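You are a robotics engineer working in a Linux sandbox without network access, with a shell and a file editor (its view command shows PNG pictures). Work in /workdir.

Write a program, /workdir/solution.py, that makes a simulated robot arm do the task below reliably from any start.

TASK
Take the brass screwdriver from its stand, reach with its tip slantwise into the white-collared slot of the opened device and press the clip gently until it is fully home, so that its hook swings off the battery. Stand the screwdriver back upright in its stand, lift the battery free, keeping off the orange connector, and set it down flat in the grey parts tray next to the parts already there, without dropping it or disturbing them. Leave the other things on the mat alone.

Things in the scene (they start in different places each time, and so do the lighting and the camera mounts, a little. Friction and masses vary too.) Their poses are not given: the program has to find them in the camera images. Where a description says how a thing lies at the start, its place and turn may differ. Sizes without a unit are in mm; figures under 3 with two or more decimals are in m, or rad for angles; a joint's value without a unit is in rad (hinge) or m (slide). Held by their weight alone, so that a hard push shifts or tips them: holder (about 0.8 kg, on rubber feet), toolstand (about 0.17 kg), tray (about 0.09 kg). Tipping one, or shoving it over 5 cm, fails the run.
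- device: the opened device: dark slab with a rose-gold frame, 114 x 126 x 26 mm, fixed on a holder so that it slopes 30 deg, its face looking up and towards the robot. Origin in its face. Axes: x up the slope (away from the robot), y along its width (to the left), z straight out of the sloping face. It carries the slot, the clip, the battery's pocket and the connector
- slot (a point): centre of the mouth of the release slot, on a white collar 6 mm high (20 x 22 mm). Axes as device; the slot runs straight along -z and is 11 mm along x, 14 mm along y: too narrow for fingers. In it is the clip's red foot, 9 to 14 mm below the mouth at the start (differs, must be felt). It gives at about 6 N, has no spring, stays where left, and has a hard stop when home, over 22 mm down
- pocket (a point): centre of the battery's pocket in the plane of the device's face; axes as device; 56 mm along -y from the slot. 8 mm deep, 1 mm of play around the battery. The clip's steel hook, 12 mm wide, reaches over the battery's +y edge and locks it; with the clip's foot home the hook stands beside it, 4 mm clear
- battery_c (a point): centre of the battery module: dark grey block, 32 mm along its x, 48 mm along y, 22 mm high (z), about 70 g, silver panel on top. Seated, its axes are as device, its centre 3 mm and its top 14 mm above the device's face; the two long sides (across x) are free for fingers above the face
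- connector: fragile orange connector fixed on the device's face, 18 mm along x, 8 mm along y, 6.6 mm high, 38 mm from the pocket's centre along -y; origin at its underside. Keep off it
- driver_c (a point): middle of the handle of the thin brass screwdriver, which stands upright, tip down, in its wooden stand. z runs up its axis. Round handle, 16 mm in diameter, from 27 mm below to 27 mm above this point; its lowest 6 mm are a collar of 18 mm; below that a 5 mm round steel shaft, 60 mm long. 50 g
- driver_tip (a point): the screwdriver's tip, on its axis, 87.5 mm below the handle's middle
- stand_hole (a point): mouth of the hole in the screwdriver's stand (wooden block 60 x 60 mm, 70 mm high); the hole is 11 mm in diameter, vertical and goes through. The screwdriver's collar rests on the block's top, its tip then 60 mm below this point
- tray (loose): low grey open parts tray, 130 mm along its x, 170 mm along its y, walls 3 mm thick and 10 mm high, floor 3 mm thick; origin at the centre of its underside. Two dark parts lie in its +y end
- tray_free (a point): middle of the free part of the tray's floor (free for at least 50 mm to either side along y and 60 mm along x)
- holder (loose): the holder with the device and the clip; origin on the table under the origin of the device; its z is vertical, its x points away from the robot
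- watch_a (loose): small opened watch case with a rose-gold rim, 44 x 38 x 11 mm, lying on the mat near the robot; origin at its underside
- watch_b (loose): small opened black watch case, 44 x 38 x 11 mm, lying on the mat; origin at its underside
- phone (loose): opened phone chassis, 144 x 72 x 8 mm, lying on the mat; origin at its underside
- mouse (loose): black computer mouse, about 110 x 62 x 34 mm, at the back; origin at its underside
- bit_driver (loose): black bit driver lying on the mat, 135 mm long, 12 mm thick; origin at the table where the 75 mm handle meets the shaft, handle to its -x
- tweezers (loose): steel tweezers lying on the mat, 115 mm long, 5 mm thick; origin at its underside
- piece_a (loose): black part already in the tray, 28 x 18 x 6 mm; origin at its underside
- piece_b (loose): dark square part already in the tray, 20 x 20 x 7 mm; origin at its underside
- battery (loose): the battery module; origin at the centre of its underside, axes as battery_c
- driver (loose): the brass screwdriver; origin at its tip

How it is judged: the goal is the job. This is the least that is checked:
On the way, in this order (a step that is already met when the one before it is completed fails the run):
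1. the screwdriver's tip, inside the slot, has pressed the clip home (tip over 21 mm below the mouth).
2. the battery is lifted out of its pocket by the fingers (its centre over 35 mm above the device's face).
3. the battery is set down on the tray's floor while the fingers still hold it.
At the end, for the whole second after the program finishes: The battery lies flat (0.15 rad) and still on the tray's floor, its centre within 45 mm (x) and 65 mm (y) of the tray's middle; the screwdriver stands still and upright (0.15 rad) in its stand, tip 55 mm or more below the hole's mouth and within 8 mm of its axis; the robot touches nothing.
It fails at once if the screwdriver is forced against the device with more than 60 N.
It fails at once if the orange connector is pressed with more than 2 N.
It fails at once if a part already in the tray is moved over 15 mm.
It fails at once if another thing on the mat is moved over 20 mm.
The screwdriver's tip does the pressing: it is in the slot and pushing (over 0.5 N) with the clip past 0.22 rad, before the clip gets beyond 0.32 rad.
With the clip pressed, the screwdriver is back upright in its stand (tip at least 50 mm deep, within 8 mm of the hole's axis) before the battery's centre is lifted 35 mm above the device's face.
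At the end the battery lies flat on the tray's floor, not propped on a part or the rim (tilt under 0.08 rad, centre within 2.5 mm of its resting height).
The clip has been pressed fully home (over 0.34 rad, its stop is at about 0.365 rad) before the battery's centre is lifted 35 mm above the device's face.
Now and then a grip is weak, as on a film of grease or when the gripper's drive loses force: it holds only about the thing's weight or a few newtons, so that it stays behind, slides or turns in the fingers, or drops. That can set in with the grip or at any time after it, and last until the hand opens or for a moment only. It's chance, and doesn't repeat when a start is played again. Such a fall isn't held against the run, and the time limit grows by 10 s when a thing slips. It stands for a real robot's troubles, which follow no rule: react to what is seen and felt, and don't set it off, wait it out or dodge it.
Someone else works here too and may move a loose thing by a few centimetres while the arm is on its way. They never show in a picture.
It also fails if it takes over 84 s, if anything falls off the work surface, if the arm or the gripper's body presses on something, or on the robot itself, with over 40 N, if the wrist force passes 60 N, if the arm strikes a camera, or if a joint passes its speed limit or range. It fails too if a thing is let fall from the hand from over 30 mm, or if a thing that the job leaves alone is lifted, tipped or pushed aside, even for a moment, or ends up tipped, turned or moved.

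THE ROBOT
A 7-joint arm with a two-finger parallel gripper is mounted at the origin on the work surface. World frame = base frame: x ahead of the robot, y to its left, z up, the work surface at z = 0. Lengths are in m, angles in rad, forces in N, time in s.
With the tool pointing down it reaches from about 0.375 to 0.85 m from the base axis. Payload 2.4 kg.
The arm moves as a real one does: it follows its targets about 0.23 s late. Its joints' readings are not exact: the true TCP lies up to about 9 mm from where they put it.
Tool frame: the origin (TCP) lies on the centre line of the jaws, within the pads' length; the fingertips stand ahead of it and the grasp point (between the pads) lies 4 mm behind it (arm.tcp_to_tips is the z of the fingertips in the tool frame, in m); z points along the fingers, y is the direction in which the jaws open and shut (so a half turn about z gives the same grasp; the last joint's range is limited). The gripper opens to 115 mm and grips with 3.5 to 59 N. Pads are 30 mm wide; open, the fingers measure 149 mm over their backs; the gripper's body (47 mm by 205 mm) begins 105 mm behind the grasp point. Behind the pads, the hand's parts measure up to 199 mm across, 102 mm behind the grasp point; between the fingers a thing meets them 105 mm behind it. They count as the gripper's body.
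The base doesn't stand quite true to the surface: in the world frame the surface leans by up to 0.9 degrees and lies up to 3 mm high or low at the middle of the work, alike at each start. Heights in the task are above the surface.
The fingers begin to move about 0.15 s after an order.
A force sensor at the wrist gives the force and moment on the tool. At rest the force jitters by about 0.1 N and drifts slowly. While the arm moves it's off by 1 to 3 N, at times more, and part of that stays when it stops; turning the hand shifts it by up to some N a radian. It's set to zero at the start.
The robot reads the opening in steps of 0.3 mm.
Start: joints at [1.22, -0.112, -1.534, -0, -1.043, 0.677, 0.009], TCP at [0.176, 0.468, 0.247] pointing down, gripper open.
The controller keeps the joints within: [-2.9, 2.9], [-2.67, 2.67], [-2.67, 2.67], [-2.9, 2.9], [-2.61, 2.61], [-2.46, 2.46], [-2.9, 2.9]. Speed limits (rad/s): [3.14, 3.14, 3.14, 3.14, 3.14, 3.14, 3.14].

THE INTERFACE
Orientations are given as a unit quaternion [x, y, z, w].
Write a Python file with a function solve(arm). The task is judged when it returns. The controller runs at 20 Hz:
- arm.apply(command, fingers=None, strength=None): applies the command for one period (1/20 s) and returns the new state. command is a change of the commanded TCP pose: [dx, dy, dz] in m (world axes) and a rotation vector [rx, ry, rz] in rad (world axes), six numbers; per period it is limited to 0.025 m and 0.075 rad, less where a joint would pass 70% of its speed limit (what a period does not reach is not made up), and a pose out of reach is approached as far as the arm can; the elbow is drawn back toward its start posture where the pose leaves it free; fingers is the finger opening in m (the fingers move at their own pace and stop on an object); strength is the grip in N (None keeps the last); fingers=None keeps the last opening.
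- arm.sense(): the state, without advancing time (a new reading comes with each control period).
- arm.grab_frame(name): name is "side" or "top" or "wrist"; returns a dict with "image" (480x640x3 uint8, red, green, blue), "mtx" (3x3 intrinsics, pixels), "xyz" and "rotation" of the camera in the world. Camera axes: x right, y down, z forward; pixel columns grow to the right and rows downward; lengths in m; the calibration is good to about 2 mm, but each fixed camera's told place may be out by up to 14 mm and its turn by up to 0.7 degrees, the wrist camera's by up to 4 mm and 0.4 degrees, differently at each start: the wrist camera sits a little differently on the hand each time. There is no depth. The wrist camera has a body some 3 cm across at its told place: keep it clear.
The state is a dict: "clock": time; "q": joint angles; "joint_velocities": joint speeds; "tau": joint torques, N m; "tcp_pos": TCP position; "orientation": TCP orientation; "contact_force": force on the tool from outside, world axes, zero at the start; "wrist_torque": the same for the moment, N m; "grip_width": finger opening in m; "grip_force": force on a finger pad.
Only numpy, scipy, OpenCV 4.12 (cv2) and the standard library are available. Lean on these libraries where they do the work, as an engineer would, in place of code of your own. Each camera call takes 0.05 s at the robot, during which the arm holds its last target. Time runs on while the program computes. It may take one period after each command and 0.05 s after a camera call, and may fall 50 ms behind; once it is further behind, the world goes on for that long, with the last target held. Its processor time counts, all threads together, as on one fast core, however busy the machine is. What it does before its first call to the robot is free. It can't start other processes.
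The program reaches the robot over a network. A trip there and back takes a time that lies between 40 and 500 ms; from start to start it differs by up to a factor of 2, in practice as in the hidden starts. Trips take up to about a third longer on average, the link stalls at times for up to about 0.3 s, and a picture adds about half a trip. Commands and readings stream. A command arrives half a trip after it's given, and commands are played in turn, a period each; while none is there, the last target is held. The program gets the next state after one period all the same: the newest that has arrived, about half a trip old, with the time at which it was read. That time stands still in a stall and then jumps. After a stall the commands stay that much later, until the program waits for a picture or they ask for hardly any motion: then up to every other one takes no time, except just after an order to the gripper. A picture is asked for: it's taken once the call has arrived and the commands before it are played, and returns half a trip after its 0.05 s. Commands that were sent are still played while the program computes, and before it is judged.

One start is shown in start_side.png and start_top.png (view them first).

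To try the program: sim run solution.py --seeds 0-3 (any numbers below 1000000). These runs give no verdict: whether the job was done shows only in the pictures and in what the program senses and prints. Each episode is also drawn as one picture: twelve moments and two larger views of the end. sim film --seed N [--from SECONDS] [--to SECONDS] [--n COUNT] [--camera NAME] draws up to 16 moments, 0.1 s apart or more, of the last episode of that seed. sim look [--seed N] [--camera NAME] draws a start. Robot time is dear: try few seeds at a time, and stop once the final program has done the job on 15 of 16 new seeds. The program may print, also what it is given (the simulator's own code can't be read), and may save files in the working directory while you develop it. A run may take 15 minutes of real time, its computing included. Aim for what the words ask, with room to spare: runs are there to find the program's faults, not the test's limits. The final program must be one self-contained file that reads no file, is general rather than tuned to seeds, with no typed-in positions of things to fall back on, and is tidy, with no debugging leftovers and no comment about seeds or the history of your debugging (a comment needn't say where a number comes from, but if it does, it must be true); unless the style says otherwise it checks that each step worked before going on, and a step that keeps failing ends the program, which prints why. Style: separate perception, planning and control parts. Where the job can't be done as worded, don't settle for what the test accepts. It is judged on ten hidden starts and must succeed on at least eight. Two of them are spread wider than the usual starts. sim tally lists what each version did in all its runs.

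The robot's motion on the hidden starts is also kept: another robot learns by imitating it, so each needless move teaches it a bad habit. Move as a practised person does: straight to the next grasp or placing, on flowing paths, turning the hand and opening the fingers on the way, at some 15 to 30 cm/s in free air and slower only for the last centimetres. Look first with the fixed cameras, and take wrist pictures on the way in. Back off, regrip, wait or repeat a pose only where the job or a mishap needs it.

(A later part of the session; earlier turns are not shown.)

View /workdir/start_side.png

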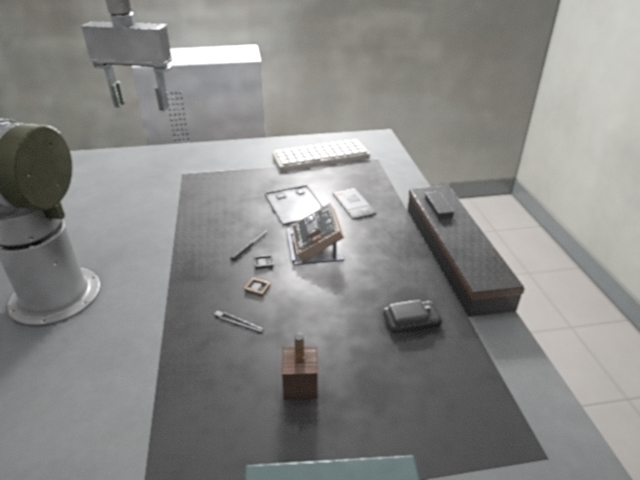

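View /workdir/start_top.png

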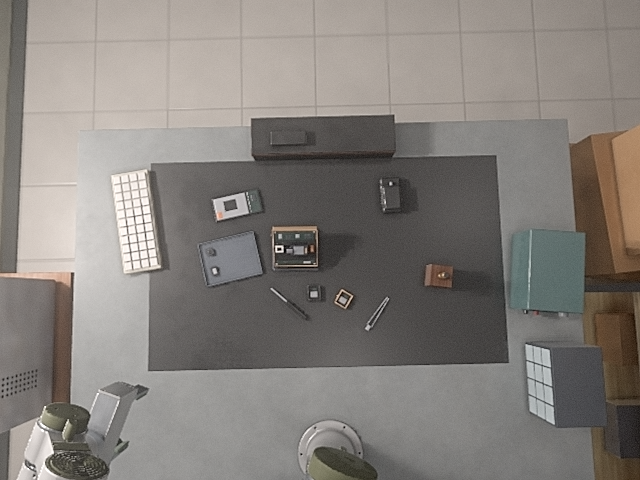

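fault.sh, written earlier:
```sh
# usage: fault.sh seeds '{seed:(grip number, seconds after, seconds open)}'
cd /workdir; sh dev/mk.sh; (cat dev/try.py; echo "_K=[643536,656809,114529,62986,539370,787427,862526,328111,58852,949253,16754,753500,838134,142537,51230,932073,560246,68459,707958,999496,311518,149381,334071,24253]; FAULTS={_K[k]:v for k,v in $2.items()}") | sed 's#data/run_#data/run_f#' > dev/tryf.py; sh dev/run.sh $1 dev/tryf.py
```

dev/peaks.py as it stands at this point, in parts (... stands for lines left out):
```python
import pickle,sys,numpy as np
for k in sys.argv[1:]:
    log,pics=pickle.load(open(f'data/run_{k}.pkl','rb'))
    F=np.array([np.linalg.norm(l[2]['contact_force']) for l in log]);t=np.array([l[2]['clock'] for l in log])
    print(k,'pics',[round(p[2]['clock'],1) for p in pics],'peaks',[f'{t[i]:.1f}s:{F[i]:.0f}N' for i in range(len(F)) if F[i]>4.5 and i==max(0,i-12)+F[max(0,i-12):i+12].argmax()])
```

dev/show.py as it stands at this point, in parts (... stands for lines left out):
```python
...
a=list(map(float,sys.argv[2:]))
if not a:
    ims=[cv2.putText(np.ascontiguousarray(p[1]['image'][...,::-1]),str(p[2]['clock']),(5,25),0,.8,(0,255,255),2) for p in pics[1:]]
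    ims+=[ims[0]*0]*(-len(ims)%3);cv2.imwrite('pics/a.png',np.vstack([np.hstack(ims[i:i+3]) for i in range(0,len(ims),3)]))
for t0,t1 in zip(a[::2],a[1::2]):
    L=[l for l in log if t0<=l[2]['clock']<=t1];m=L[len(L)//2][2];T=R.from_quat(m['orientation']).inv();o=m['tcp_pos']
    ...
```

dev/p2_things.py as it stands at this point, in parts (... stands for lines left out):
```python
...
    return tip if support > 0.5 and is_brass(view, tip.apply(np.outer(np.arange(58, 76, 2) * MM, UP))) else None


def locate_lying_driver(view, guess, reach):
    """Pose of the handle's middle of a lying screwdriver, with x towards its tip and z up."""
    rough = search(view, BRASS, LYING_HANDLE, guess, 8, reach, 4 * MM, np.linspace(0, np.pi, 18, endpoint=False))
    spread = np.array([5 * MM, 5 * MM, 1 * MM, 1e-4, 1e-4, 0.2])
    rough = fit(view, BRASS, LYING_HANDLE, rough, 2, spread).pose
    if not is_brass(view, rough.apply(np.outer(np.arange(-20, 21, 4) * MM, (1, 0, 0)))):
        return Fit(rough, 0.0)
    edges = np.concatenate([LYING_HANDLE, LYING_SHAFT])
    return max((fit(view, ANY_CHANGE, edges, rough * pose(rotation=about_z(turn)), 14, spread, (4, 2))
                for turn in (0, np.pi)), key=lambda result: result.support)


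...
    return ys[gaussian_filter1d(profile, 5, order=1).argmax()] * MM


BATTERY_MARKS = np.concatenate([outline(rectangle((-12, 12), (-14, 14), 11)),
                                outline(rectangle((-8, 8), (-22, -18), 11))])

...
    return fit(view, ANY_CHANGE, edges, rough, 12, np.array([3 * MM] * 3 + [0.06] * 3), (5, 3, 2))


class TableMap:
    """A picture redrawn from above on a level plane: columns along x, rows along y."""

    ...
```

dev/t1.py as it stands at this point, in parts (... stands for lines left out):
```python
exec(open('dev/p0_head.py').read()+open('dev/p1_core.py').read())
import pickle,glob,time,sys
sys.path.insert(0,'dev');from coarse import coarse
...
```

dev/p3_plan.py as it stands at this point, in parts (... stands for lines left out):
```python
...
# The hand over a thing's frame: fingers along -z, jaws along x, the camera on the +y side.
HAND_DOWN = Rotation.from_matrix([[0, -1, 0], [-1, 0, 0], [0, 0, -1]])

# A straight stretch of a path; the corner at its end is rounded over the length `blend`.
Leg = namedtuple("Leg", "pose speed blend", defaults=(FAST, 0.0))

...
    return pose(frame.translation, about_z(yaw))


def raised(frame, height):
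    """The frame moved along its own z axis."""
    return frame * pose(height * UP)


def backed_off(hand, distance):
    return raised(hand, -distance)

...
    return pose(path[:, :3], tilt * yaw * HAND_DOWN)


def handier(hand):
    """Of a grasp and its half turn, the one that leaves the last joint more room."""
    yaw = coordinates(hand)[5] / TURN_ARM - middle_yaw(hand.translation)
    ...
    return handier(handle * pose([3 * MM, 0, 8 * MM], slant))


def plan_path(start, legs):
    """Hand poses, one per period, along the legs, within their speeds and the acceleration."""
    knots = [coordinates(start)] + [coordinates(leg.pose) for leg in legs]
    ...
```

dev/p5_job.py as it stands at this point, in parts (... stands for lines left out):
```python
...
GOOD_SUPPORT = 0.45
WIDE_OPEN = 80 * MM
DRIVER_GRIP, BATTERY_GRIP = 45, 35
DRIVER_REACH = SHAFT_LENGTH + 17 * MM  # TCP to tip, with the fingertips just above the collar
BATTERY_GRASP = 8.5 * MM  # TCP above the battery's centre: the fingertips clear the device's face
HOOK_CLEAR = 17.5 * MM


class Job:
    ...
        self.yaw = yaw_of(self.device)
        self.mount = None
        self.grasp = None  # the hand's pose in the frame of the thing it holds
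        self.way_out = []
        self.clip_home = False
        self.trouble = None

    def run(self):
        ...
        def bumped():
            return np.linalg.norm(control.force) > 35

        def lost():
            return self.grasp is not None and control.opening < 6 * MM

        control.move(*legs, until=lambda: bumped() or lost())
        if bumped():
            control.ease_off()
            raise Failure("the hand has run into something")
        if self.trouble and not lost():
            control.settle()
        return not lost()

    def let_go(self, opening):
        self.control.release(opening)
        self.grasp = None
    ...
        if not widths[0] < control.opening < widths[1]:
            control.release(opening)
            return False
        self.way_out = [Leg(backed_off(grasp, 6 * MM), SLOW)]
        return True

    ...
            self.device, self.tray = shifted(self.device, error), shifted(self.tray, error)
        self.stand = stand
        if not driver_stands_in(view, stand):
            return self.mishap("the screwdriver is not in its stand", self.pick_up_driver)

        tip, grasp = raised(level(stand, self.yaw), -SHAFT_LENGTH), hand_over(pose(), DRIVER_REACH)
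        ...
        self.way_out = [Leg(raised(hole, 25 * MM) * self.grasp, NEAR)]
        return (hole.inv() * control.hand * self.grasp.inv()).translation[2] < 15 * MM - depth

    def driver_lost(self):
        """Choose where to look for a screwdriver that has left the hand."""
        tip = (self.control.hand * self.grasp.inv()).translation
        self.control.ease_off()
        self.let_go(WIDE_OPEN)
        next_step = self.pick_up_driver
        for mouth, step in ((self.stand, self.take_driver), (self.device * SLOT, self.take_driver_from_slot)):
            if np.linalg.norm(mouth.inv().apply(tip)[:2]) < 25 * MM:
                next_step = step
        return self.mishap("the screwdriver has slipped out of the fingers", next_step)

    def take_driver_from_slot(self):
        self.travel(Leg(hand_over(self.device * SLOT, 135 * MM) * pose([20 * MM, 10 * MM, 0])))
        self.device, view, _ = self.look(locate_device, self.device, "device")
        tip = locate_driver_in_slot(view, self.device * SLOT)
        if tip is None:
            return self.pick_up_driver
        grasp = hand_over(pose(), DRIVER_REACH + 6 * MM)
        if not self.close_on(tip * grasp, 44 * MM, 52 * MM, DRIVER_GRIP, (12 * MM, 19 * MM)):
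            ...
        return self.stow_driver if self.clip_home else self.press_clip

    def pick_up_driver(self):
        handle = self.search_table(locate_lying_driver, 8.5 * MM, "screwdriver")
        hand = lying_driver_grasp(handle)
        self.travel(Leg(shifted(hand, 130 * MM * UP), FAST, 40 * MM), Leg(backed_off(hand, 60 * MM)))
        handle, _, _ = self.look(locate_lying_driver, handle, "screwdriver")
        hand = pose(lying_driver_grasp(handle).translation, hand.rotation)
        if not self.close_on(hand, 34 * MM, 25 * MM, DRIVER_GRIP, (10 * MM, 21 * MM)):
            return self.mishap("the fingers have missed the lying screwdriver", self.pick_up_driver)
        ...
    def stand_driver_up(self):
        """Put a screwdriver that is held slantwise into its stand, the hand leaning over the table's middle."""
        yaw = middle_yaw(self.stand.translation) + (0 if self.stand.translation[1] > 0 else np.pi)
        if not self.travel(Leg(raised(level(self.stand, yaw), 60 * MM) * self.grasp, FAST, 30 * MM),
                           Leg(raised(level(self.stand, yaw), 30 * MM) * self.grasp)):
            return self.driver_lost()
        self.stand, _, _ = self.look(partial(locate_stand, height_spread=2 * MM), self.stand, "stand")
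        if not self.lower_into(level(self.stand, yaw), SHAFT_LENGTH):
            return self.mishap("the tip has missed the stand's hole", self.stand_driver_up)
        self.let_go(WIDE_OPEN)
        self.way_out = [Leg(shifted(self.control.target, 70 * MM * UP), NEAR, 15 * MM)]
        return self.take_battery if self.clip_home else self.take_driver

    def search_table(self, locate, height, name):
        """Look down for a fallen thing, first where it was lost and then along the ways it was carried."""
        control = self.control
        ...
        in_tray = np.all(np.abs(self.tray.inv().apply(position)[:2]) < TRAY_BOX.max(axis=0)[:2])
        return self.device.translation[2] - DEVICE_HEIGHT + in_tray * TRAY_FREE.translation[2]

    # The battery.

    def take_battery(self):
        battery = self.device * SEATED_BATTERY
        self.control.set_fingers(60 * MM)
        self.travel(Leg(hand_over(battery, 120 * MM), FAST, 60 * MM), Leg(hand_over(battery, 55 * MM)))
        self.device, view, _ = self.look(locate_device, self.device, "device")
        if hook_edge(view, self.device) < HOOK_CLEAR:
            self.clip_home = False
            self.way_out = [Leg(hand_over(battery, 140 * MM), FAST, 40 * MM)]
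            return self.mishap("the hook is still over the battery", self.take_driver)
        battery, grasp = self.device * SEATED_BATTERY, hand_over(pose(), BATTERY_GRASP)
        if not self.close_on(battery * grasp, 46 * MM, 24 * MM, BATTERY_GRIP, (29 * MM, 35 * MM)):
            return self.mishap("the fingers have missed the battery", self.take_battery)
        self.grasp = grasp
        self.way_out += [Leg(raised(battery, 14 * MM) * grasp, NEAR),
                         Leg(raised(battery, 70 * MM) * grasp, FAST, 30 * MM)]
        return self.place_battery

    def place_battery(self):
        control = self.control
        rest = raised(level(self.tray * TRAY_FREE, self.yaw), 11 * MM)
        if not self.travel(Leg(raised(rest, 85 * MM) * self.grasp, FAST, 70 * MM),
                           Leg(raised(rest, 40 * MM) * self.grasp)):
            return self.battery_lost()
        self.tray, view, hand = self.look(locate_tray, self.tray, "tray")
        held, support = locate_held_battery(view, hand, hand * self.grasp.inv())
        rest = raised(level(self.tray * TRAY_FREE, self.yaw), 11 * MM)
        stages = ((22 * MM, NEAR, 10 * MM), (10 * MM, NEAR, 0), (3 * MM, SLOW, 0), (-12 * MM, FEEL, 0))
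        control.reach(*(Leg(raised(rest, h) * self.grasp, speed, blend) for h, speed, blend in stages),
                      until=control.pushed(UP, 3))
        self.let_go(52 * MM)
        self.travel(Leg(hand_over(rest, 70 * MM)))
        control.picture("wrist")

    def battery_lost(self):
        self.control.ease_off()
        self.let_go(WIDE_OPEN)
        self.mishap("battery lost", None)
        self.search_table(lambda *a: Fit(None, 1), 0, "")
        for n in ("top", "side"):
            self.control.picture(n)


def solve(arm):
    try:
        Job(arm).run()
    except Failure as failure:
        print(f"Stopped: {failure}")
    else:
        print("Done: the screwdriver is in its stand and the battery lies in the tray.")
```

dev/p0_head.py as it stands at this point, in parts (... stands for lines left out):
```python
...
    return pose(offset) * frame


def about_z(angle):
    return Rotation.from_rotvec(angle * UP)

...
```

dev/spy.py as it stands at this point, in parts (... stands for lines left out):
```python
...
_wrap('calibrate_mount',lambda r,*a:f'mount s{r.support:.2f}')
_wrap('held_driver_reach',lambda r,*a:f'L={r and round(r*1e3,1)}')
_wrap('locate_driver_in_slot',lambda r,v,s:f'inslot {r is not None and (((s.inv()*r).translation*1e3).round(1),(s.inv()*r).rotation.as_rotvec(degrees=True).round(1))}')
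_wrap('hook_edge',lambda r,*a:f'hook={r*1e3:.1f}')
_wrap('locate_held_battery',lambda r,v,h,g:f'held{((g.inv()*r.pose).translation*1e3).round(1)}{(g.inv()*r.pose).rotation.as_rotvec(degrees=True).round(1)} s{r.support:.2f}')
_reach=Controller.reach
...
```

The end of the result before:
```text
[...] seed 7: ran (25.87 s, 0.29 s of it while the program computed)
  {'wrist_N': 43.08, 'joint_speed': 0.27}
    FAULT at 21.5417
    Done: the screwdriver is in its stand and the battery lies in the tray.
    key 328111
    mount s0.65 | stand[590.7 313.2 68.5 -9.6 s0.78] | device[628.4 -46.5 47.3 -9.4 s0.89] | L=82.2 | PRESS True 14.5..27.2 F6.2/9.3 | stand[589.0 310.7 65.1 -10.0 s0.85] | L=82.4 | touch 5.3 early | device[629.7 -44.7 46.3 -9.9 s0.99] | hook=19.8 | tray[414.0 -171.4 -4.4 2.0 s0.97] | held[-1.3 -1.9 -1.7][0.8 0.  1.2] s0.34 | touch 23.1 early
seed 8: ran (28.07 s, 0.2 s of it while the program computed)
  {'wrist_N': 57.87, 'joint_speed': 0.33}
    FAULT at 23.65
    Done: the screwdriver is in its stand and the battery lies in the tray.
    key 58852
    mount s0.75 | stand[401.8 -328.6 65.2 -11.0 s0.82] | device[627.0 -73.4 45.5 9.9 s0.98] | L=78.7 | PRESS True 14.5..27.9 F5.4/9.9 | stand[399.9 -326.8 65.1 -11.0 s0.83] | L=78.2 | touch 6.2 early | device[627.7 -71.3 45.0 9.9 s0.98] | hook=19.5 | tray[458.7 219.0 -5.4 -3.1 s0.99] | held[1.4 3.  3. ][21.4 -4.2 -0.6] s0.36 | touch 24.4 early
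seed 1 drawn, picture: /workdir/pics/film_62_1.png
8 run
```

```bash
cd /workdir; cat > dev/pics.py <<'E'
import pickle,sys,numpy as np,cv2
ims=[]
for a in sys.argv[1:]:
    k,idx=a.split(':');log,pics=pickle.load(open(f'data/run_{k}.pkl','rb'))
    for i in map(int,idx.split(',')):
        p=pics[i];ims.append(cv2.putText(np.ascontiguousarray(p[1]['image'][...,::-1]),f"{k} {i} t={p[2]['clock']:.1f} w={p[2]['grip_width']*1e3:.0f}",(5,25),0,.7,(0,255,255),2));print(k,i,p[2]['q'].round(2))
ims+=[ims[0]*0]*(-len(ims)%3);cv2.imwrite('pics/a.png',np.vstack([np.hstack(ims[i:i+3]) for i in range(0,len(ims),3)]))
E
python3 dev/pics.py f656809:2,4 f114529:2,3,4 f62986:-4,-3 f539370:-3 f787427:-3 f862526:-2 f328111:-2 f58852:-2; python3 dev/show.py f656809 3.7 6.2 | awk 'NR%4==0'
```

View /workdir/pics/a.png

```text
f656809 2 [ 0.24  0.08 -1.47 -0.   -0.93  0.65 -1.54]
f656809 4 [ 0.45 -0.14 -1.68  0.   -1.03  0.58 -1.33]
f114529 2 [-0.23 -0.16 -1.69 -0.   -1.04  0.57 -1.59]
f114529 3 [ 0.46 -0.05 -1.96 -0.4  -1.04  0.53 -0.83]
f114529 4 [-0.01  0.53 -1.39 -0.83 -0.99  0.89  2.25]
f62986 -4 [-0.05  0.87 -0.82 -0.23 -0.76  1.15 -0.47]
f62986 -3 [ 0.15  0.72 -1.15 -0.87 -0.91  0.97  2.13]
f539370 -3 [-0.25  0.09 -1.47 -0.   -0.94  0.65 -1.61]
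f787427 -3 [ 0.25 -0.05 -1.6  -0.   -0.98  0.61 -1.22]
f862526 -2 [ 0.43  0.18 -1.6  -0.   -0.84  0.52 -1.03]
f328111 -2 [-0.42 -0.11 -1.88  0.   -0.95  0.42 -1.78]
f58852 -2 [ 0.41 -0.02 -1.8  -0.   -0.92  0.43 -1.26]
3.87 [ -4.6  10.0 112.3] [ -4.5   9.7 116.4] F [-0.7 -0.4 -0.9] w 15.1 g 44.9 
4.08 [-4.7  9.7 98.9] [ -4.5   9.7 116.4] F [-0.8 -0.6 -0.8] w 15.9 g 7.0 
4.28 [-4.8  9.0 74.2] [ -3.4  12.6 114.8] F [-0.1 -0.6  1.4] w 16.6 g 0.0 
4.47 [-5.0  7.9 27.7] [-4.5  9.4 93.9] F [-0.5 -0.7  0.4] w 16.6 g 0.0 
4.67 [  2.2   1.4 -10.3] [-4.6  9.0 60.9] F [ 1.4 -0.6  1.6] w 16.6 g 0.0 
4.88 [ 33.3 -21.9 -12.7] [-4.8  4.3 15.5] F [-0.4 -1.1 -1.3] w 16.6 g 0.0 
5.08 [ 72.6 -51.1  -6.6] [11.7 -7.2 -9.5] F [-1.5  1.1 -0.5] w 16.6 g 0.0 
5.28 [112.0 -80.3  -0.5] [ 45.3 -29.5 -10.6] F [ 0.6 -0.3  1.0] w 16.6 g 0.0 
5.47 [ 151.3 -109.7    5.9] [ 83.1 -57.8  -6.1] F [-0.2 -0.1 -0.1] w 6.0 g 0.0 
5.67 [105.8 -75.1  -2.1] [123.9 -86.9  -0.2] F [-0.0 -1.4  0.2] w 0.5 g 0.0 
5.86 [ 83.1 -57.8  -6.1] [132.2 -89.4   2.2] F [ 2.5 -0.9  0.4] w 0.5 g 0.0 
6.07 [ 83.1 -57.8  -6.1] [100.4 -68.9  -6.7] F [-0.4 -0.1 -1.9] w 1.0 g 0.0
```

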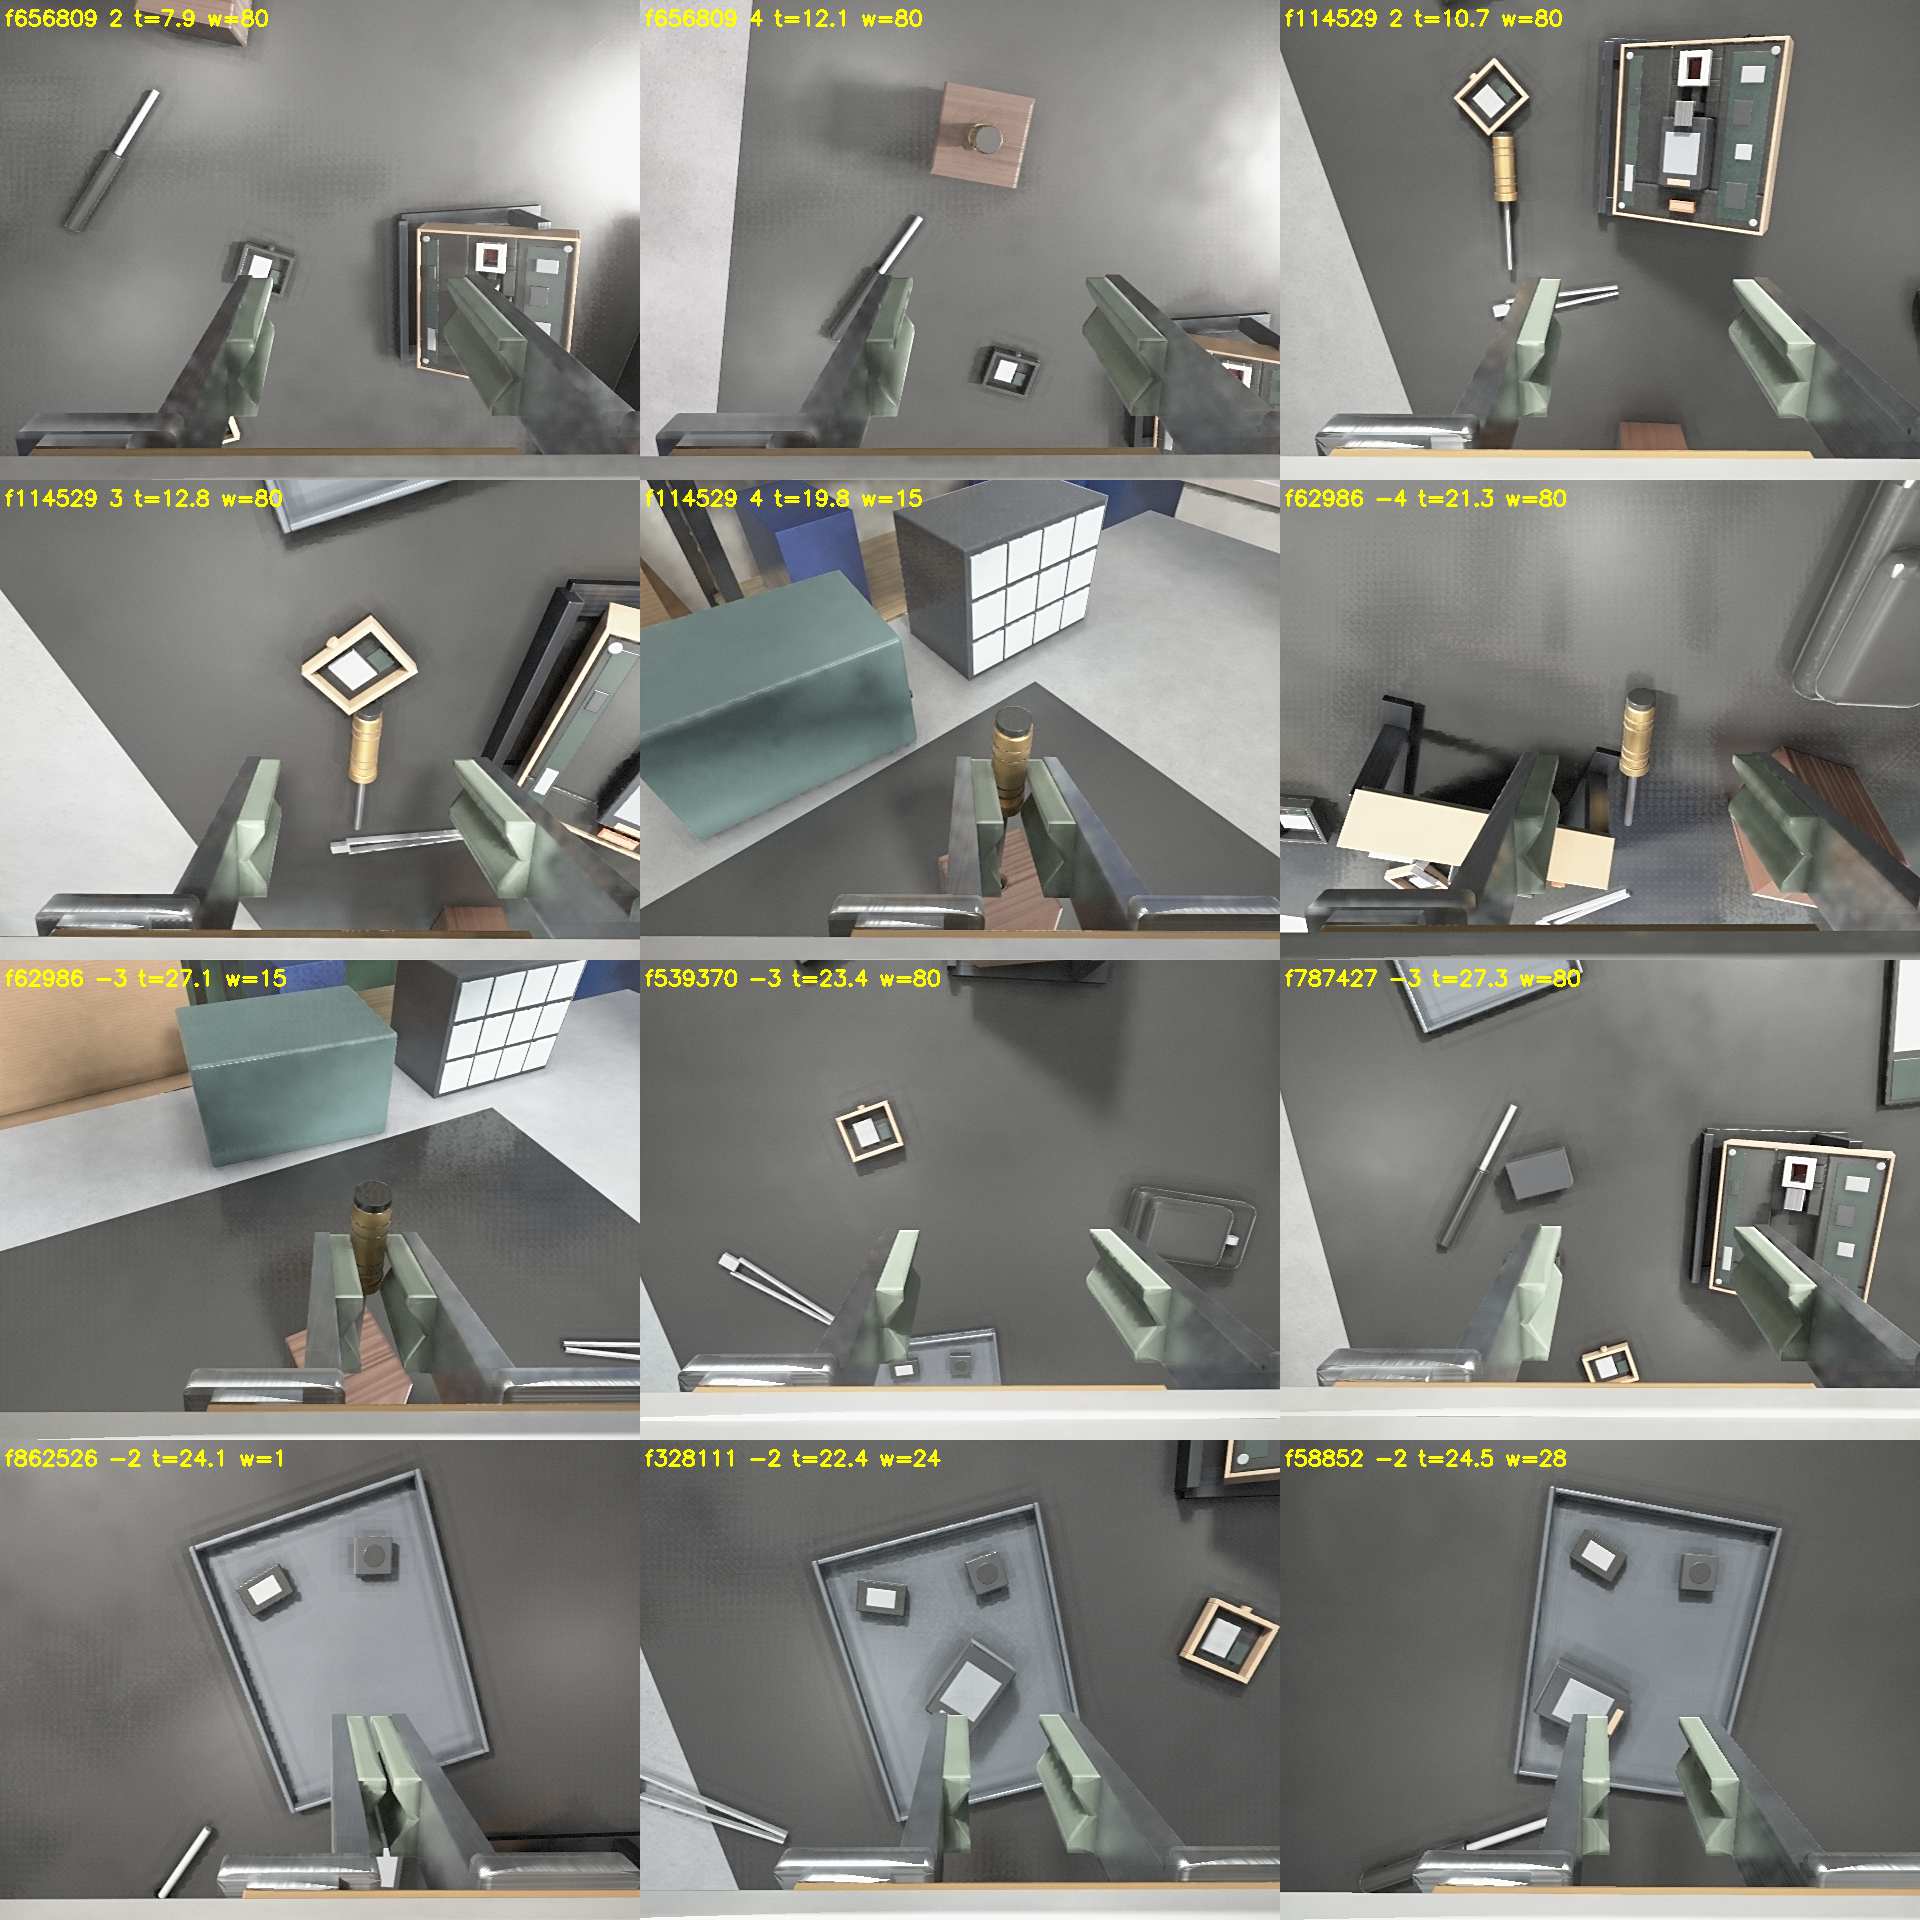

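```bash
cd /workdir; python3 - <<'E'
s=open('dev/p2_things.py').read()
a=s.index("BATTERY_MARKS =");b=s.index("class TableMap")
s=s[:a]+'''# The silver panel and the label on the battery's top.
BATTERY_MARKS = np.concatenate([outline(rectangle((-12, 12), (-14, 14), 11)),
                                outline(rectangle((-8, 8), (-22, -18), 11))])

# The ways a battery can lie (flat, on a long side, on end), each with the height of its centre.
BATTERY_RESTS = [pose(11 * MM * UP), pose(16 * MM * UP, Rotation.from_euler("y", 90, degrees=True)),
                 pose(24 * MM * UP, Rotation.from_euler("x", 90, degrees=True))]


def fit_marked_battery(view, guess):
    edges = np.concatenate([BATTERY_MARKS, silhouette(view, BATTERY_BOX, guess, 4 * MM)])
    return fit(view, ANY_CHANGE, edges, guess, 12, np.array([3 * MM] * 3 + [0.06] * 3), (5, 3, 2))


def locate_held_battery(view, hand, guess):
    """Pose of a battery between the pads, where it may have slid and turned."""
    axes = hand.rotation.as_matrix().T[[2, 0, 1]]
    rough = search(view, BRIGHT, BATTERY_MARKS, guess, 25, 14 * MM, 2 * MM, np.linspace(-0.8, 0.8, 17), axes)
    return best_fit(fit_marked_battery(view, start) for start in (guess, rough))


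def locate_battery_on_device(view, device):
    """Pose of the battery in its pocket or, after a slip, askew on the device's face."""
    seated = device * SEATED_BATTERY
    found, support = fit_marked_battery(view, seated)
    if support > 0.6 and np.linalg.norm(seated.inv().apply(found.translation)[:2]) < 2.5 * MM:
        return Fit(seated, support)
    axes, turns = device.rotation.as_matrix().T, np.linspace(-1.5, 1.5, 21)
    starts = (search(view, BRIGHT, BATTERY_MARKS, raised(seated, height), 25, 45 * MM, 2 * MM, turns, axes)
              for height in (0, 4 * MM, 8 * MM))
    return best_fit(fit_marked_battery(view, start) for start in starts)


def upper_face(corners, frame):
    """Edge model of the face of a box that looks up."""
    top = corners[frame.rotation.apply(corners)[:, 2] > 0]
    return outline(top[[0, 1, 3, 2]], 3 * MM)


def fit_lying_battery(view, guess):
    edges = np.concatenate([upper_face(BATTERY_BOX, guess), silhouette(view, BATTERY_BOX, guess, 3 * MM)])
    return fit(view, ANY_CHANGE, edges, guess, 14, np.array([4 * MM] * 3 + [0.08] * 3), (5, 3, 2))


def locate_lying_battery(view, floor, reach):
    """Pose of a battery that lies any way up on a level floor."""
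    turns, results = np.linspace(0, np.pi, 18, endpoint=False), []
    for _ in range(3):
        found = [fit_lying_battery(view, search(view, ANY_CHANGE, upper_face(BATTERY_BOX, rest)[::2], floor * rest,
                                                10, reach, 2.5 * MM, turns)) for rest in BATTERY_RESTS]
        results += found
        if best_fit(results).support > 0.8:
            break
        for result in found:
            view.hide(result.pose.apply(1.2 * BATTERY_BOX))
    return best_fit(results)


'''+s[b:]
s=s.replace("""    return max((fit(view, ANY_CHANGE, edges, rough * pose(rotation=about_z(turn)), 14, spread, (4, 2))
                for turn in (0, np.pi)), key=lambda result: result.support)""","""    return best_fit(fit(view, ANY_CHANGE, edges, rough * pose(rotation=about_z(turn)), 14, spread, (4, 2))
                    for turn in (0, np.pi))""")
s=s.replace("def locate_lying_driver(view, guess, reach):","def locate_lying_driver(view, floor, reach):").replace("    rough = search(view, BRASS, LYING_HANDLE, guess, 8, reach, 4 * MM, np.linspace(0, np.pi, 18, endpoint=False))","    turns = np.linspace(0, np.pi, 18, endpoint=False)\n    rough = search(view, BRASS, LYING_HANDLE, raised(floor, 8.5 * MM), 8, reach, 4 * MM, turns)")
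s=s.replace("spread = np.array([5 * MM, 5 * MM, 1 * MM, 1e-4, 1e-4, 0.2])","spread = np.array([5 * MM, 5 * MM, 0.3 * MM, 1e-4, 1e-4, 0.2])")
open('dev/p2_things.py','w').write(s)
s=open('dev/p1_core.py').read()
s+='''def best_fit(results):
    return max(results, key=lambda result: result.support)


'''
open('dev/p1_core.py','w').write(s)
s=open('dev/p3_plan.py').read()
r='''def raised(frame, height):
    """The frame moved along its own z axis."""
    return frame * pose(height * UP)


'''
s=s.replace(r,'')
s=s.replace('''def plan_path''','''def lying_battery_grasp(battery):
    """The battery's frame with z to the face that is to end up on top, and the hand's pose for it.

    A battery on its side or end is gripped slantwise, so that swinging the hand over lays it flat.
    """
    flat = abs(axis(battery, 2)[2]) > 0.7
    if axis(battery, 2) @ (UP if flat else -battery.translation) < 0:
        battery = battery * pose(rotation=Rotation.from_euler("y", np.pi))
    if flat:
        return battery, handier(hand_over(battery, BATTERY_GRASP))
    face = axis(battery, 2)
    slant = Rotation.align_vectors([-(face + UP), np.cross(face, UP)], [UP, (0, 1, 0)])[0]
    height = battery.rotation.apply(BATTERY_BOX)[:, 2].max() - 12 * MM
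    return battery, handier(pose(battery.translation + 8.5 * MM * face + height * UP, slant))


def plan_path''')
s=s.replace('''# A straight stretch''','''DRIVER_REACH = SHAFT_LENGTH + 17 * MM  # TCP to tip, with the fingertips just above the collar
BATTERY_GRASP = 8.5 * MM  # TCP above the battery's centre: the fingertips clear the device's face

# A straight stretch''')
open('dev/p3_plan.py','w').write(s)
s=open('dev/p0_head.py').read()
s=s.replace("def about_z",r+"def about_z")
open('dev/p0_head.py','w').write(s)

s=open('dev/p5_job.py').read()
a=s.index("DRIVER_REACH =");b=s.index("HOOK_CLEAR");s=s[:a]+s[b:]
s=s.replace("""        self.way_out = []
        self.clip_home = False
""","""        self.held_width = None
        self.way_out = []
        self.searches = []  # steps that may yet find a lost thing
        self.clip_home = False
        self.hook_checked = False
""")
s=s.replace("""        def lost():
            return self.grasp is not None and control.opening < 6 * MM

""","").replace("or lost())","or self.has_lost_it())").replace("not lost()","not self.has_lost_it()")
s=s.replace("""    def let_go(""",'''    def has_lost_it(self):
        return self.grasp is not None and self.control.opening < self.held_width - 4 * MM

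    def let_go(''')
s=s.replace("        self.way_out = [Leg(backed_off(grasp, 6 * MM), SLOW)]","        self.held_width = control.opening\n        self.way_out = [Leg(backed_off(grasp, 6 * MM), SLOW)]")
s=s.replace("""return self.mishap("the screwdriver is not in its stand", self.pick_up_driver)""","""return self.search_on("screwdriver")""")
s=s.replace("""        if tip is None:
            return self.pick_up_driver""","""        if tip is None:
            return self.search_on("screwdriver")""")
a=s.index("    def driver_lost");b=s.index("    def take_driver_from_slot");c=s.index("    def search_table");d=s.index("def solve")
driver_rec=s[b:c]
driver_rec=driver_rec.replace("""        handle = self.search_table(locate_lying_driver, 8.5 * MM, "screwdriver")
""","""        handle = self.search_table(locate_lying_driver, self.stand, 0.5)
        if handle is None:
            return self.search_on("screwdriver")
""").replace("""self.look(locate_lying_driver, handle, "screwdriver")
        hand = pose(lying_driver_grasp(handle).translation, hand.rotation)""","""self.look(locate_lying_driver, self.floor_under(handle.translation), "screwdriver")
        hand = lying_driver_grasp(handle, hand)""")
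a2=driver_rec.index("        if not self.travel(Leg(raised(level(self.stand, yaw), 60");b2=driver_rec.index("        self.let_go(WIDE_OPEN)\n        self.way_out = [Leg(shifted")
driver_rec=driver_rec[:a2]+'''        beside = pose([0, 85 * MM, 0])  # from where the fingers do not hide the stand
        if not self.travel(Leg(raised(level(self.stand, yaw), 70 * MM) * self.grasp * beside.inv(), FAST, 30 * MM),
                           Leg(raised(level(self.stand, yaw), 30 * MM) * self.grasp * beside.inv())):
            return self.driver_lost()
        self.stand, _, _ = self.look(partial(locate_stand, height_spread=4 * MM), self.stand, "stand")
        for offset in (0, 4 * MM, -4 * MM, 8 * MM, -8 * MM):
            if self.lower_into(level(self.stand, yaw) * pose([0, offset, 0]), SHAFT_LENGTH):
                break
            if not self.travel():
                return self.driver_lost()
        else:
            return self.mishap("the tip has missed the stand's hole", self.stand_driver_up)
'''.replace("pose([0, 85 * MM, 0])","pose([0, -85 * MM, 0])").replace("beside.inv()","beside").replace("pose([0, offset, 0])","pose([offset, 0, 0])")+driver_rec[b2:]
s=s[:a]+'''    # The battery.

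    def take_battery(self):
        seated = self.device * SEATED_BATTERY
        self.control.set_fingers(60 * MM)
        self.travel(Leg(hand_over(seated, 120 * MM), FAST, 60 * MM), Leg(hand_over(seated, 55 * MM)))
        self.device, view, _ = self.look(locate_device, self.device, "device")
        hook_in_the_way = not self.hook_checked and hook_edge(view, self.device) < HOOK_CLEAR
        self.hook_checked = not hook_in_the_way
        if hook_in_the_way:
            self.clip_home = False
            self.way_out = [Leg(hand_over(seated, 140 * MM), FAST, 40 * MM)]
            return self.mishap("the hook is still over the battery", self.take_driver)
        battery, support = locate_battery_on_device(view, self.device)
        if support < 0.6:
            return self.search_on("battery")

        grasp = hand_over(pose(), BATTERY_GRASP)
        if not self.close_on(battery * grasp, 46 * MM, 24 * MM, BATTERY_GRIP, (29 * MM, 35 * MM)):
            return self.mishap("the fingers have missed the battery", self.take_battery)
        self.grasp = grasp
        self.way_out += [Leg(raised(battery, 14 * MM) * grasp, NEAR),
                         Leg(raised(battery, 70 * MM) * grasp, FAST, 30 * MM)]
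        return self.place_battery

    def over_tray(self, height):
        """The hand's pose with the battery flat at this height over the free part of the tray."""
        yaw = self.yaw - coordinates(self.grasp)[5] / TURN_ARM
        return raised(level(self.tray * TRAY_FREE, yaw), BATTERY_BOX[:, 2].max() + height) * self.grasp

    def place_battery(self):
        control = self.control
        if not self.travel(Leg(self.over_tray(85 * MM), FAST, 70 * MM), Leg(self.over_tray(40 * MM))):
            return self.battery_lost()
        self.tray, view, hand = self.look(locate_tray, self.tray, "tray")
        held, support = locate_held_battery(view, hand, hand * self.grasp.inv())
        slip = held.inv() * hand * self.grasp.inv()
        if support > 0.6 and (np.linalg.norm(slip.translation) > 3.5 * MM or slip.rotation.magnitude() > 0.08):
            self.grasp = held.inv() * hand

        touches = control.pushed(UP, 3)
        stages = ((22 * MM, NEAR, 10 * MM), (10 * MM, NEAR, 0), (3 * MM, SLOW, 0), (-10 * MM, FEEL, 0))
        stopped = control.reach(*(Leg(self.over_tray(height), speed, blend) for height, speed, blend in stages),
                                until=lambda: touches() or self.has_lost_it())
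        if self.has_lost_it():
            return self.battery_lost()
        if not stopped or control.hand.translation[2] > self.over_tray(6 * MM).translation[2]:
            return self.mishap("the battery was not felt to rest on the tray's floor", self.place_battery)
        rest = control.hand * self.grasp.inv()
        self.let_go(self.held_width + 22 * MM)
        self.travel(Leg(shifted(control.target, 55 * MM * UP)))
        view, _ = wrist_view(control.picture("wrist"), self.mount, control.opening)
        if fit_lying_battery(view, rest).support < GOOD_SUPPORT:
            return self.mishap("the battery does not lie where it was set down", self.pick_up_battery)
        return None

    # Getting back what has slipped out of the hand.

    def driver_lost(self):
        return self.start_search("screwdriver", self.pick_up_driver,
                                 {self.take_driver: self.stand, self.take_driver_from_slot: self.device * SLOT})

    def battery_lost(self):
        return self.start_search("battery", self.pick_up_battery, {self.take_battery: self.device * SEATED_BATTERY})

    def start_search(self, name, table_step, seats):
        """Look first in a seat that the hand is still near, then on the table, then in the other seats."""
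        place = (self.control.hand * self.grasp.inv()).translation
        distances = {step: np.linalg.norm(seat.inv().apply(place)[:2]) for step, seat in seats.items()}
        distances[table_step] = 60 * MM
        self.searches = sorted(distances, key=distances.get)
        self.let_go(WIDE_OPEN)
        return self.mishap(f"the {name} has slipped out of the fingers", self.search_on(name))

    def search_on(self, name):
        if not self.searches:
            raise Failure(f"the {name} is nowhere to be seen")
        return self.searches.pop(0)

    def search_table(self, locate, far_end, support_needed):
        """Look down for a fallen thing, first under the hand, then along the way between the device and far_end."""
        control = self.control
        control.set_fingers(110 * MM)
        here = raised(control.hand, 40 * MM).translation
        way = np.linspace(self.device.translation - (0.06, 0, 0), far_end.translation, 3)
        for place in [here, *sorted(way, key=lambda point: np.linalg.norm(point - here))]:
            floor = self.floor_under(place)
            above = hand_over(floor, 190 * MM) * pose([40 * MM, 0, 0])
            rise = (above.translation - control.target.translation) * UP
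            self.travel(Leg(shifted(control.target, rise), FAST, 40 * MM), Leg(above))
            view, _ = wrist_view(control.picture("wrist"), self.mount, control.opening)
            view.hide(self.device.apply(DEVICE_BOX))
            view.hide(self.stand.apply(STAND_BOX))
            found, support = locate(view, floor, 180 * MM)
            if support > support_needed:
                return found
        return None

    def floor_under(self, position):
        """A level frame on what a thing lies on at this place: the tray's floor or the table."""
        in_tray = np.all(np.abs(self.tray.inv().apply(position)[:2]) < TRAY_BOX.max(axis=0)[:2])
        height = self.device.translation[2] - DEVICE_HEIGHT + in_tray * TRAY_FREE.translation[2]
        return pose([*position[:2], height], about_z(self.yaw))

'''+driver_rec+'''    def pick_up_battery(self):
        battery = self.search_table(locate_lying_battery, self.tray, 0.7)
        if battery is None:
            return self.search_on("battery")
        floor = self.floor_under(battery.translation)
        self.travel(Leg(hand_over(floor, 120 * MM)))
        battery, hand = lying_battery_grasp(self.look(locate_lying_battery, floor, "battery")[0])
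        width = np.ptp(battery.apply(BATTERY_BOX) @ axis(hand, 1))
        self.control.set_fingers(width + 16 * MM)
        self.travel(Leg(shifted(hand, 100 * MM * UP), FAST, 30 * MM), Leg(backed_off(hand, 45 * MM)))
        if not self.close_on(hand, width + 16 * MM, 30 * MM, BATTERY_GRIP, (width - 3 * MM, width + 3 * MM)):
            return self.mishap("the fingers have missed the fallen battery", self.pick_up_battery)
        self.grasp = battery.inv() * self.control.hand
        self.way_out += [Leg(shifted(hand, 110 * MM * UP), FAST, 30 * MM)]
        return self.place_battery


'''+s[d:]
open('dev/p5_job.py','w').write(s)
s=open('dev/p3_plan.py').read()
a=s.index("def handier");b=s.index("def lying_battery_grasp")
s=s[:a]+'''def handier(hand, like=None):
    """Of a grasp and its half turn, the one nearer a given pose, or else the one that suits the last joint."""
    if like is None:
        like = pose(rotation=about_z(middle_yaw(hand.translation) + 0.5) * HAND_DOWN)
    return hand if axis(hand, 1) @ axis(like, 1) > 0 else hand * pose(rotation=about_z(np.pi))


def lying_driver_grasp(handle, like=None):
    """A grasp that slants towards the tip, so that the hand stays clear of the stand when the tip is down."""
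    slant = Rotation.from_euler("y", -30, degrees=True) * about_z(-np.pi / 2) * HAND_DOWN
    return handier(handle * pose([3 * MM, 0, 8 * MM], slant), like)


'''+s[b:]
open('dev/p3_plan.py','w').write(s)
s=open('dev/spy.py').read()
s=s.replace("_wrap('hook","_wrap('fit_lying_battery',lambda r,*a:f'lb{r.support:.2f}')\n_wrap('hook")
open('dev/spy.py','w').write(s)
E
sh dev/fault.sh 1-8 '{1:(1,0.55,1.0),2:(1,2.0,0.3),3:(1,5.6,2.0),4:(2,0.55,0.5),5:(2,1.0,0.2),6:(2,1.5,0.2),7:(2,1.8,0.2),8:(2,2.2,0.2)}'
```

```text
seed 1: ran (32.32 s, 0.17 s of it while the program computed)
  {'wrist_N': 17.12, 'joint_speed': 0.31}
    FAULT at 3.75
    5.5 s: the screwdriver has slipped out of the fingers
    Done: the screwdriver is in its stand and the battery lies in the tray.
    key 656809
    mount s0.78 | stand[423.5 276.5 64.0 1.5 s0.92] | stand[423.3 277.1 60.2 1.5 s0.76] | device[677.4 95.6 45.8 15.1 s0.99] | L=72.3 | PRESS True 15.5..27.5 F5.9/9.7 | stand[422.7 276.6 59.9 1.5 s0.84] | L=72.4 | touch 12.0 early | device[678.7 98.1 45.8 14.6 s1.00] | hook=19.8 | battery_on_device[679.5 86.9 48.0 14.6 s0.90] | tray[597.8 -315.1 -7.9 -2.2 s0.97] | held[ 0.1 -0.1 -0.1][-1.1  0.6 -0.2] s0.88 | touch 11.1 early | lb0.89
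seed 2: ran (28.95 s, 0.36 s of it while the program computed)
  {'wrist_N': 32.93, 'joint_speed': 0.41}
    FAULT at 7.3167
    8.5 s: the screwdriver has slipped out of the fingers
    Stopped: the hand has run into something
    key 114529
    mount s0.72 | stand[446.5 -346.7 63.4 -15.5 s0.65] | lying_driver[378.5 -44.6 4.0 -122.0 s0.78] | lying_driver[379.0 -53.9 4.1 -121.5 s0.55] | touch 2.5 early | stand[446.0 -353.8 61.7 -16.0 s0.76] | touch 32.0 early | touch 32.6 early | touch 31.4 early
seed 3: ran (42.88 s, 0.81 s of it while the program computed)
  {'wrist_N': 13.0, 'joint_speed': 0.59}
    FAULT at 11.0083
    13.9 s: the screwdriver has slipped out of the fingers
    Done: the screwdriver is in its stand and the battery lies in the tray.
    key 62986
    mount s0.65 | stand[585.9 -260.5 63.6 1.1 s0.94] | device[505.9 -77.9 46.8 2.7 s0.92] | L=89.9 | PRESS True 14.4..26.5 F6.4/9.3 | stand[583.7 -260.5 63.2 1.1 s0.92] | L=None | stand[584.7 -260.5 62.0 1.0 s0.88] | lying_driver[487.9 -424.6 2.3 70.0 s0.00] | lying_driver[492.7 -412.5 2.3 80.0 s0.00] | lying_driver[371.7 -55.8 2.3 44.0 s0.00] | lying_driver[368.7 -62.9 2.3 44.6 s0.00] | device[506.2 -76.6 46.5 2.7 s0.97] | inslot (array([  2.2,   7.9, -20.1]), array([ 21. , -13.8,   0. ])) | stand[584.3 -260.7 61.6 1.1 s0.88] | L=90.0 | touch 9.5 early | device[505.3 -75.1 47.1 3.3 s1.00] | hook=20.0 | battery_on_device[503.9 -86.2 49.4 3.3 s0.92] | tray[483.4 332.5 -4.8 18.3 s0.97] | held[ 0.2 -0.7 -0.9][-1.3  0.5  0.1] s0.86 | touch 11.0 early | lb0.95
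seed 4: ran (32.31 s, 0.38 s of it while the program computed)
  {'wrist_N': 13.09, 'joint_speed': 0.3}
    FAULT at 19.4917
    20.9 s: the battery has slipped out of the fingers
    Done: the screwdriver is in its stand and the battery lies in the tray.
    key 539370
    mount s0.75 | stand[519.6 346.9 65.8 -1.0 s0.97] | device[635.7 65.2 48.6 -14.4 s0.94] | L=81.5 | PRESS True 16.3..29.9 F6.6/9.9 | stand[517.2 345.2 63.7 -1.3 s0.89] | L=81.0 | touch 5.4 early | device[635.9 67.0 47.7 -14.3 s0.97] | hook=19.8 | battery_on_device[631.1 56.9 50.2 -14.3 s0.85] | device[636.2 67.5 47.7 -14.3 s0.97] | battery_on_device[631.5 57.4 50.1 -14.3 s0.77] | tray[460.7 -362.3 -6.4 -5.4 s0.87] | held[ 0.1 -0.8 -0.5][-1.7 -0.2  0.1] s0.83 | touch 11.2 early | lb0.84
seed 5: ran (30.01 s, 0.21 s of it while the program computed)
  {'wrist_N': 13.86, 'joint_speed': 0.31}
    FAULT at 23.725
    Done: the screwdriver is in its stand and the battery lies in the tray.
    key 787427
    mount s0.66 | stand[517.6 -318.9 62.6 -12.0 s0.85] | device[625.9 77.1 48.1 -7.2 s0.99] | L=76.5 | PRESS True 12.1..27.0 F5.9/9.2 | stand[515.3 -317.4 62.6 -11.8 s0.86] | L=76.6 | touch 7.6 early | device[626.1 78.4 47.3 -7.3 s1.00] | hook=19.5 | battery_on_device[622.6 67.8 49.6 -7.3 s0.92] | tray[405.6 347.3 -3.5 13.7 s0.89] | held[-1.   0.2 -3.6][-1.1 12.4  0. ] s0.86 | touch 9.8 early | lb0.89
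seed 6: ran (55.68 s, 1.9 s of it while the program computed)
  {'wrist_N': 32.21, 'joint_speed': 0.3}
    FAULT at 23.1667
    24.4 s: the battery has slipped out of the fingers
    31.2 s: the fingers have missed the fallen battery
    39.1 s: the fingers have missed the fallen battery
    46.8 s: the fingers have missed the fallen battery
    54.2 s: the fingers have missed the fallen battery
    Stopped: pick_up_battery was tried 4 times: the fingers have missed the fallen battery
    key 862526
    mount s0.72 | stand[580.8 -222.9 62.7 16.0 s0.88] | device[648.0 47.3 47.9 -4.1 s0.98] | L=78.2 | PRESS True 15.2..28.6 F6.5/9.1 | stand[578.3 -222.2 62.2 16.1 s0.90] | L=78.0 | touch 6.8 early | device[649.9 48.6 46.4 -5.0 s0.97] | hook=19.8 | battery_on_device[646.9 37.9 48.8 -5.0 s0.87] | lb0.79 | lb0.88 | lb0.61 | lying_battery[534.9 141.8 5.4 -67.9 s0.88] | lb0.69 | lb0.79 | lb0.62 | lb0.51 | lb0.32 | lb0.42 | lb0.45 | lb0.40 | lb0.45 | lying_battery[534.5 144.3 4.8 -92.9 s0.79] | touch 7.9 early | lb0.57 | lb0.86 | lb0.62 | lying_battery[533.7 142.8 -0.6 -165.2 s0.86] | lb0.74 | lb0.85 | lb0.64 | lying_battery[535.8 140.8 -0.1 -145.4 s0.85] | touch 13.7 early | lb0.72 | lb0.94 | lb0.79 | lying_battery[534.1 142.1 1.6 -160.0 s0.94] | lb0.71 | lb0.87 | lb0.67 | lying_battery[536.4 140.3 0.9 -133.1 s0.87] | touch 15.3 early | lb0.71 | lb0.96 | lb0.86 | lying_battery[534.8 141.3 3.9 -162.4 s0.96] | lb0.71 | lb0.86 | lb0.63 | lying_battery[537.0 139.7 2.5 -103.7 s0.86] | touch 13.9 early
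seed 7: ran (57.23 s, 2.65 s of it while the program computed)
  {'wrist_N': 39.14, 'joint_speed': 0.59}
    FAULT at 22.1333
    23.5 s: the battery has slipped out of the fingers
    34.6 s: the fingers have missed the fallen battery
    45.4 s: the fingers have missed the fallen battery
    55.3 s: the fingers have missed the fallen battery
    Stopped: the hand has run into something
    key 328111
    mount s0.65 | stand[590.7 313.2 68.5 -9.6 s0.78] | device[628.4 -46.5 47.5 -9.4 s0.89] | L=95.4 | PRESS True 14.6..27.3 F6.7/11.0 | stand[590.0 311.9 66.8 -10.2 s0.86] | L=96.7 | touch 2.6 early | device[629.5 -44.3 46.4 -10.0 s0.99] | hook=19.5 | battery_on_device[625.6 -54.8 48.8 -10.0 s0.91] | tray[414.0 -171.4 -4.2 2.0 s0.95] | held[-0.  0.  0.][0. 0. 0.] s0.00 | touch 57.1 early | lb0.67 | lb0.42 | lb0.62 | lb0.57 | lb0.60 | lb0.44 | lb0.57 | lb0.68 | lb0.58 | lying_battery[416.9 -173.6 4.8 30.0 s0.68] | lb0.81 | lb0.77 | lb0.60 | lying_battery[572.7 -184.5 -4.8 55.8 s0.81] | lb0.83 | lb0.54 | lb0.77 | lying_battery[577.9 -187.7 8.4 56.2 s0.83] | lb0.84 | lb0.52 | lb0.87 | lying_battery[579.0 -162.8 30.2 144.3 s0.87] | lb0.69 | lb0.64 | lb0.80 | lb0.49 | lb0.52 | lb0.67 | lb0.94 | lb0.59 | lb0.00 | lying_battery[577.1 -165.3 4.3 55.7 s0.94] | lb0.91 | lb0.52 | lb0.83 | lying_battery[409.5 -182.4 -3.1 126.2 s0.91] | lb0.61 | lb0.63 | lb0.62 | lb0.50 | lb0.41 | lb0.46 | lb0.50 | lb0.53 | lb0.54 | lying_battery[408.4 -188.0 3.5 -148.7 s0.63] | touch 14.7 early
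seed 8: stopped at 32.77 s: the force at the wrist passed 60 N (32.77 s, 1.13 s of it while the program computed)
  {'wrist_N': 61.16, 'joint_speed': 0.41}
    FAULT at 23.75
    25.1 s: the battery has slipped out of the fingers
    32.6 s: the fingers have missed the fallen battery
    key 58852
    mount s0.74 | stand[401.9 -328.6 65.0 -10.9 s0.78] | device[627.1 -73.3 45.5 9.9 s0.98] | L=78.5 | PRESS True 14.2..27.7 F5.6/8.1 | stand[400.0 -326.9 64.9 -10.8 s0.78] | L=78.1 | touch 6.2 early | device[627.7 -71.3 45.1 9.9 s1.00] | hook=19.8 | battery_on_device[627.6 -82.5 47.3 9.9 s0.90] | tray[458.6 219.0 -4.9 -3.1 s0.96] | held[0. 0. 0.][0. 0. 0.] s0.00 | touch 55.2 early | lb0.67 | lb0.62 | lb0.62 | lb0.66 | lb0.59 | lb0.64 | lb0.90 | lb0.49 | lb0.57 | lying_battery[414.8 154.5 4.3 87.3 s0.90] | lb0.77 | lb0.47 | lb0.41 | lb0.97 | lb0.95 | lb0.93 | lying_battery[414.4 159.0 7.6 87.5 s0.97] | touch 14.5 early
seed 1 drawn, picture: /workdir/pics/film_70_1.png
8 run
```

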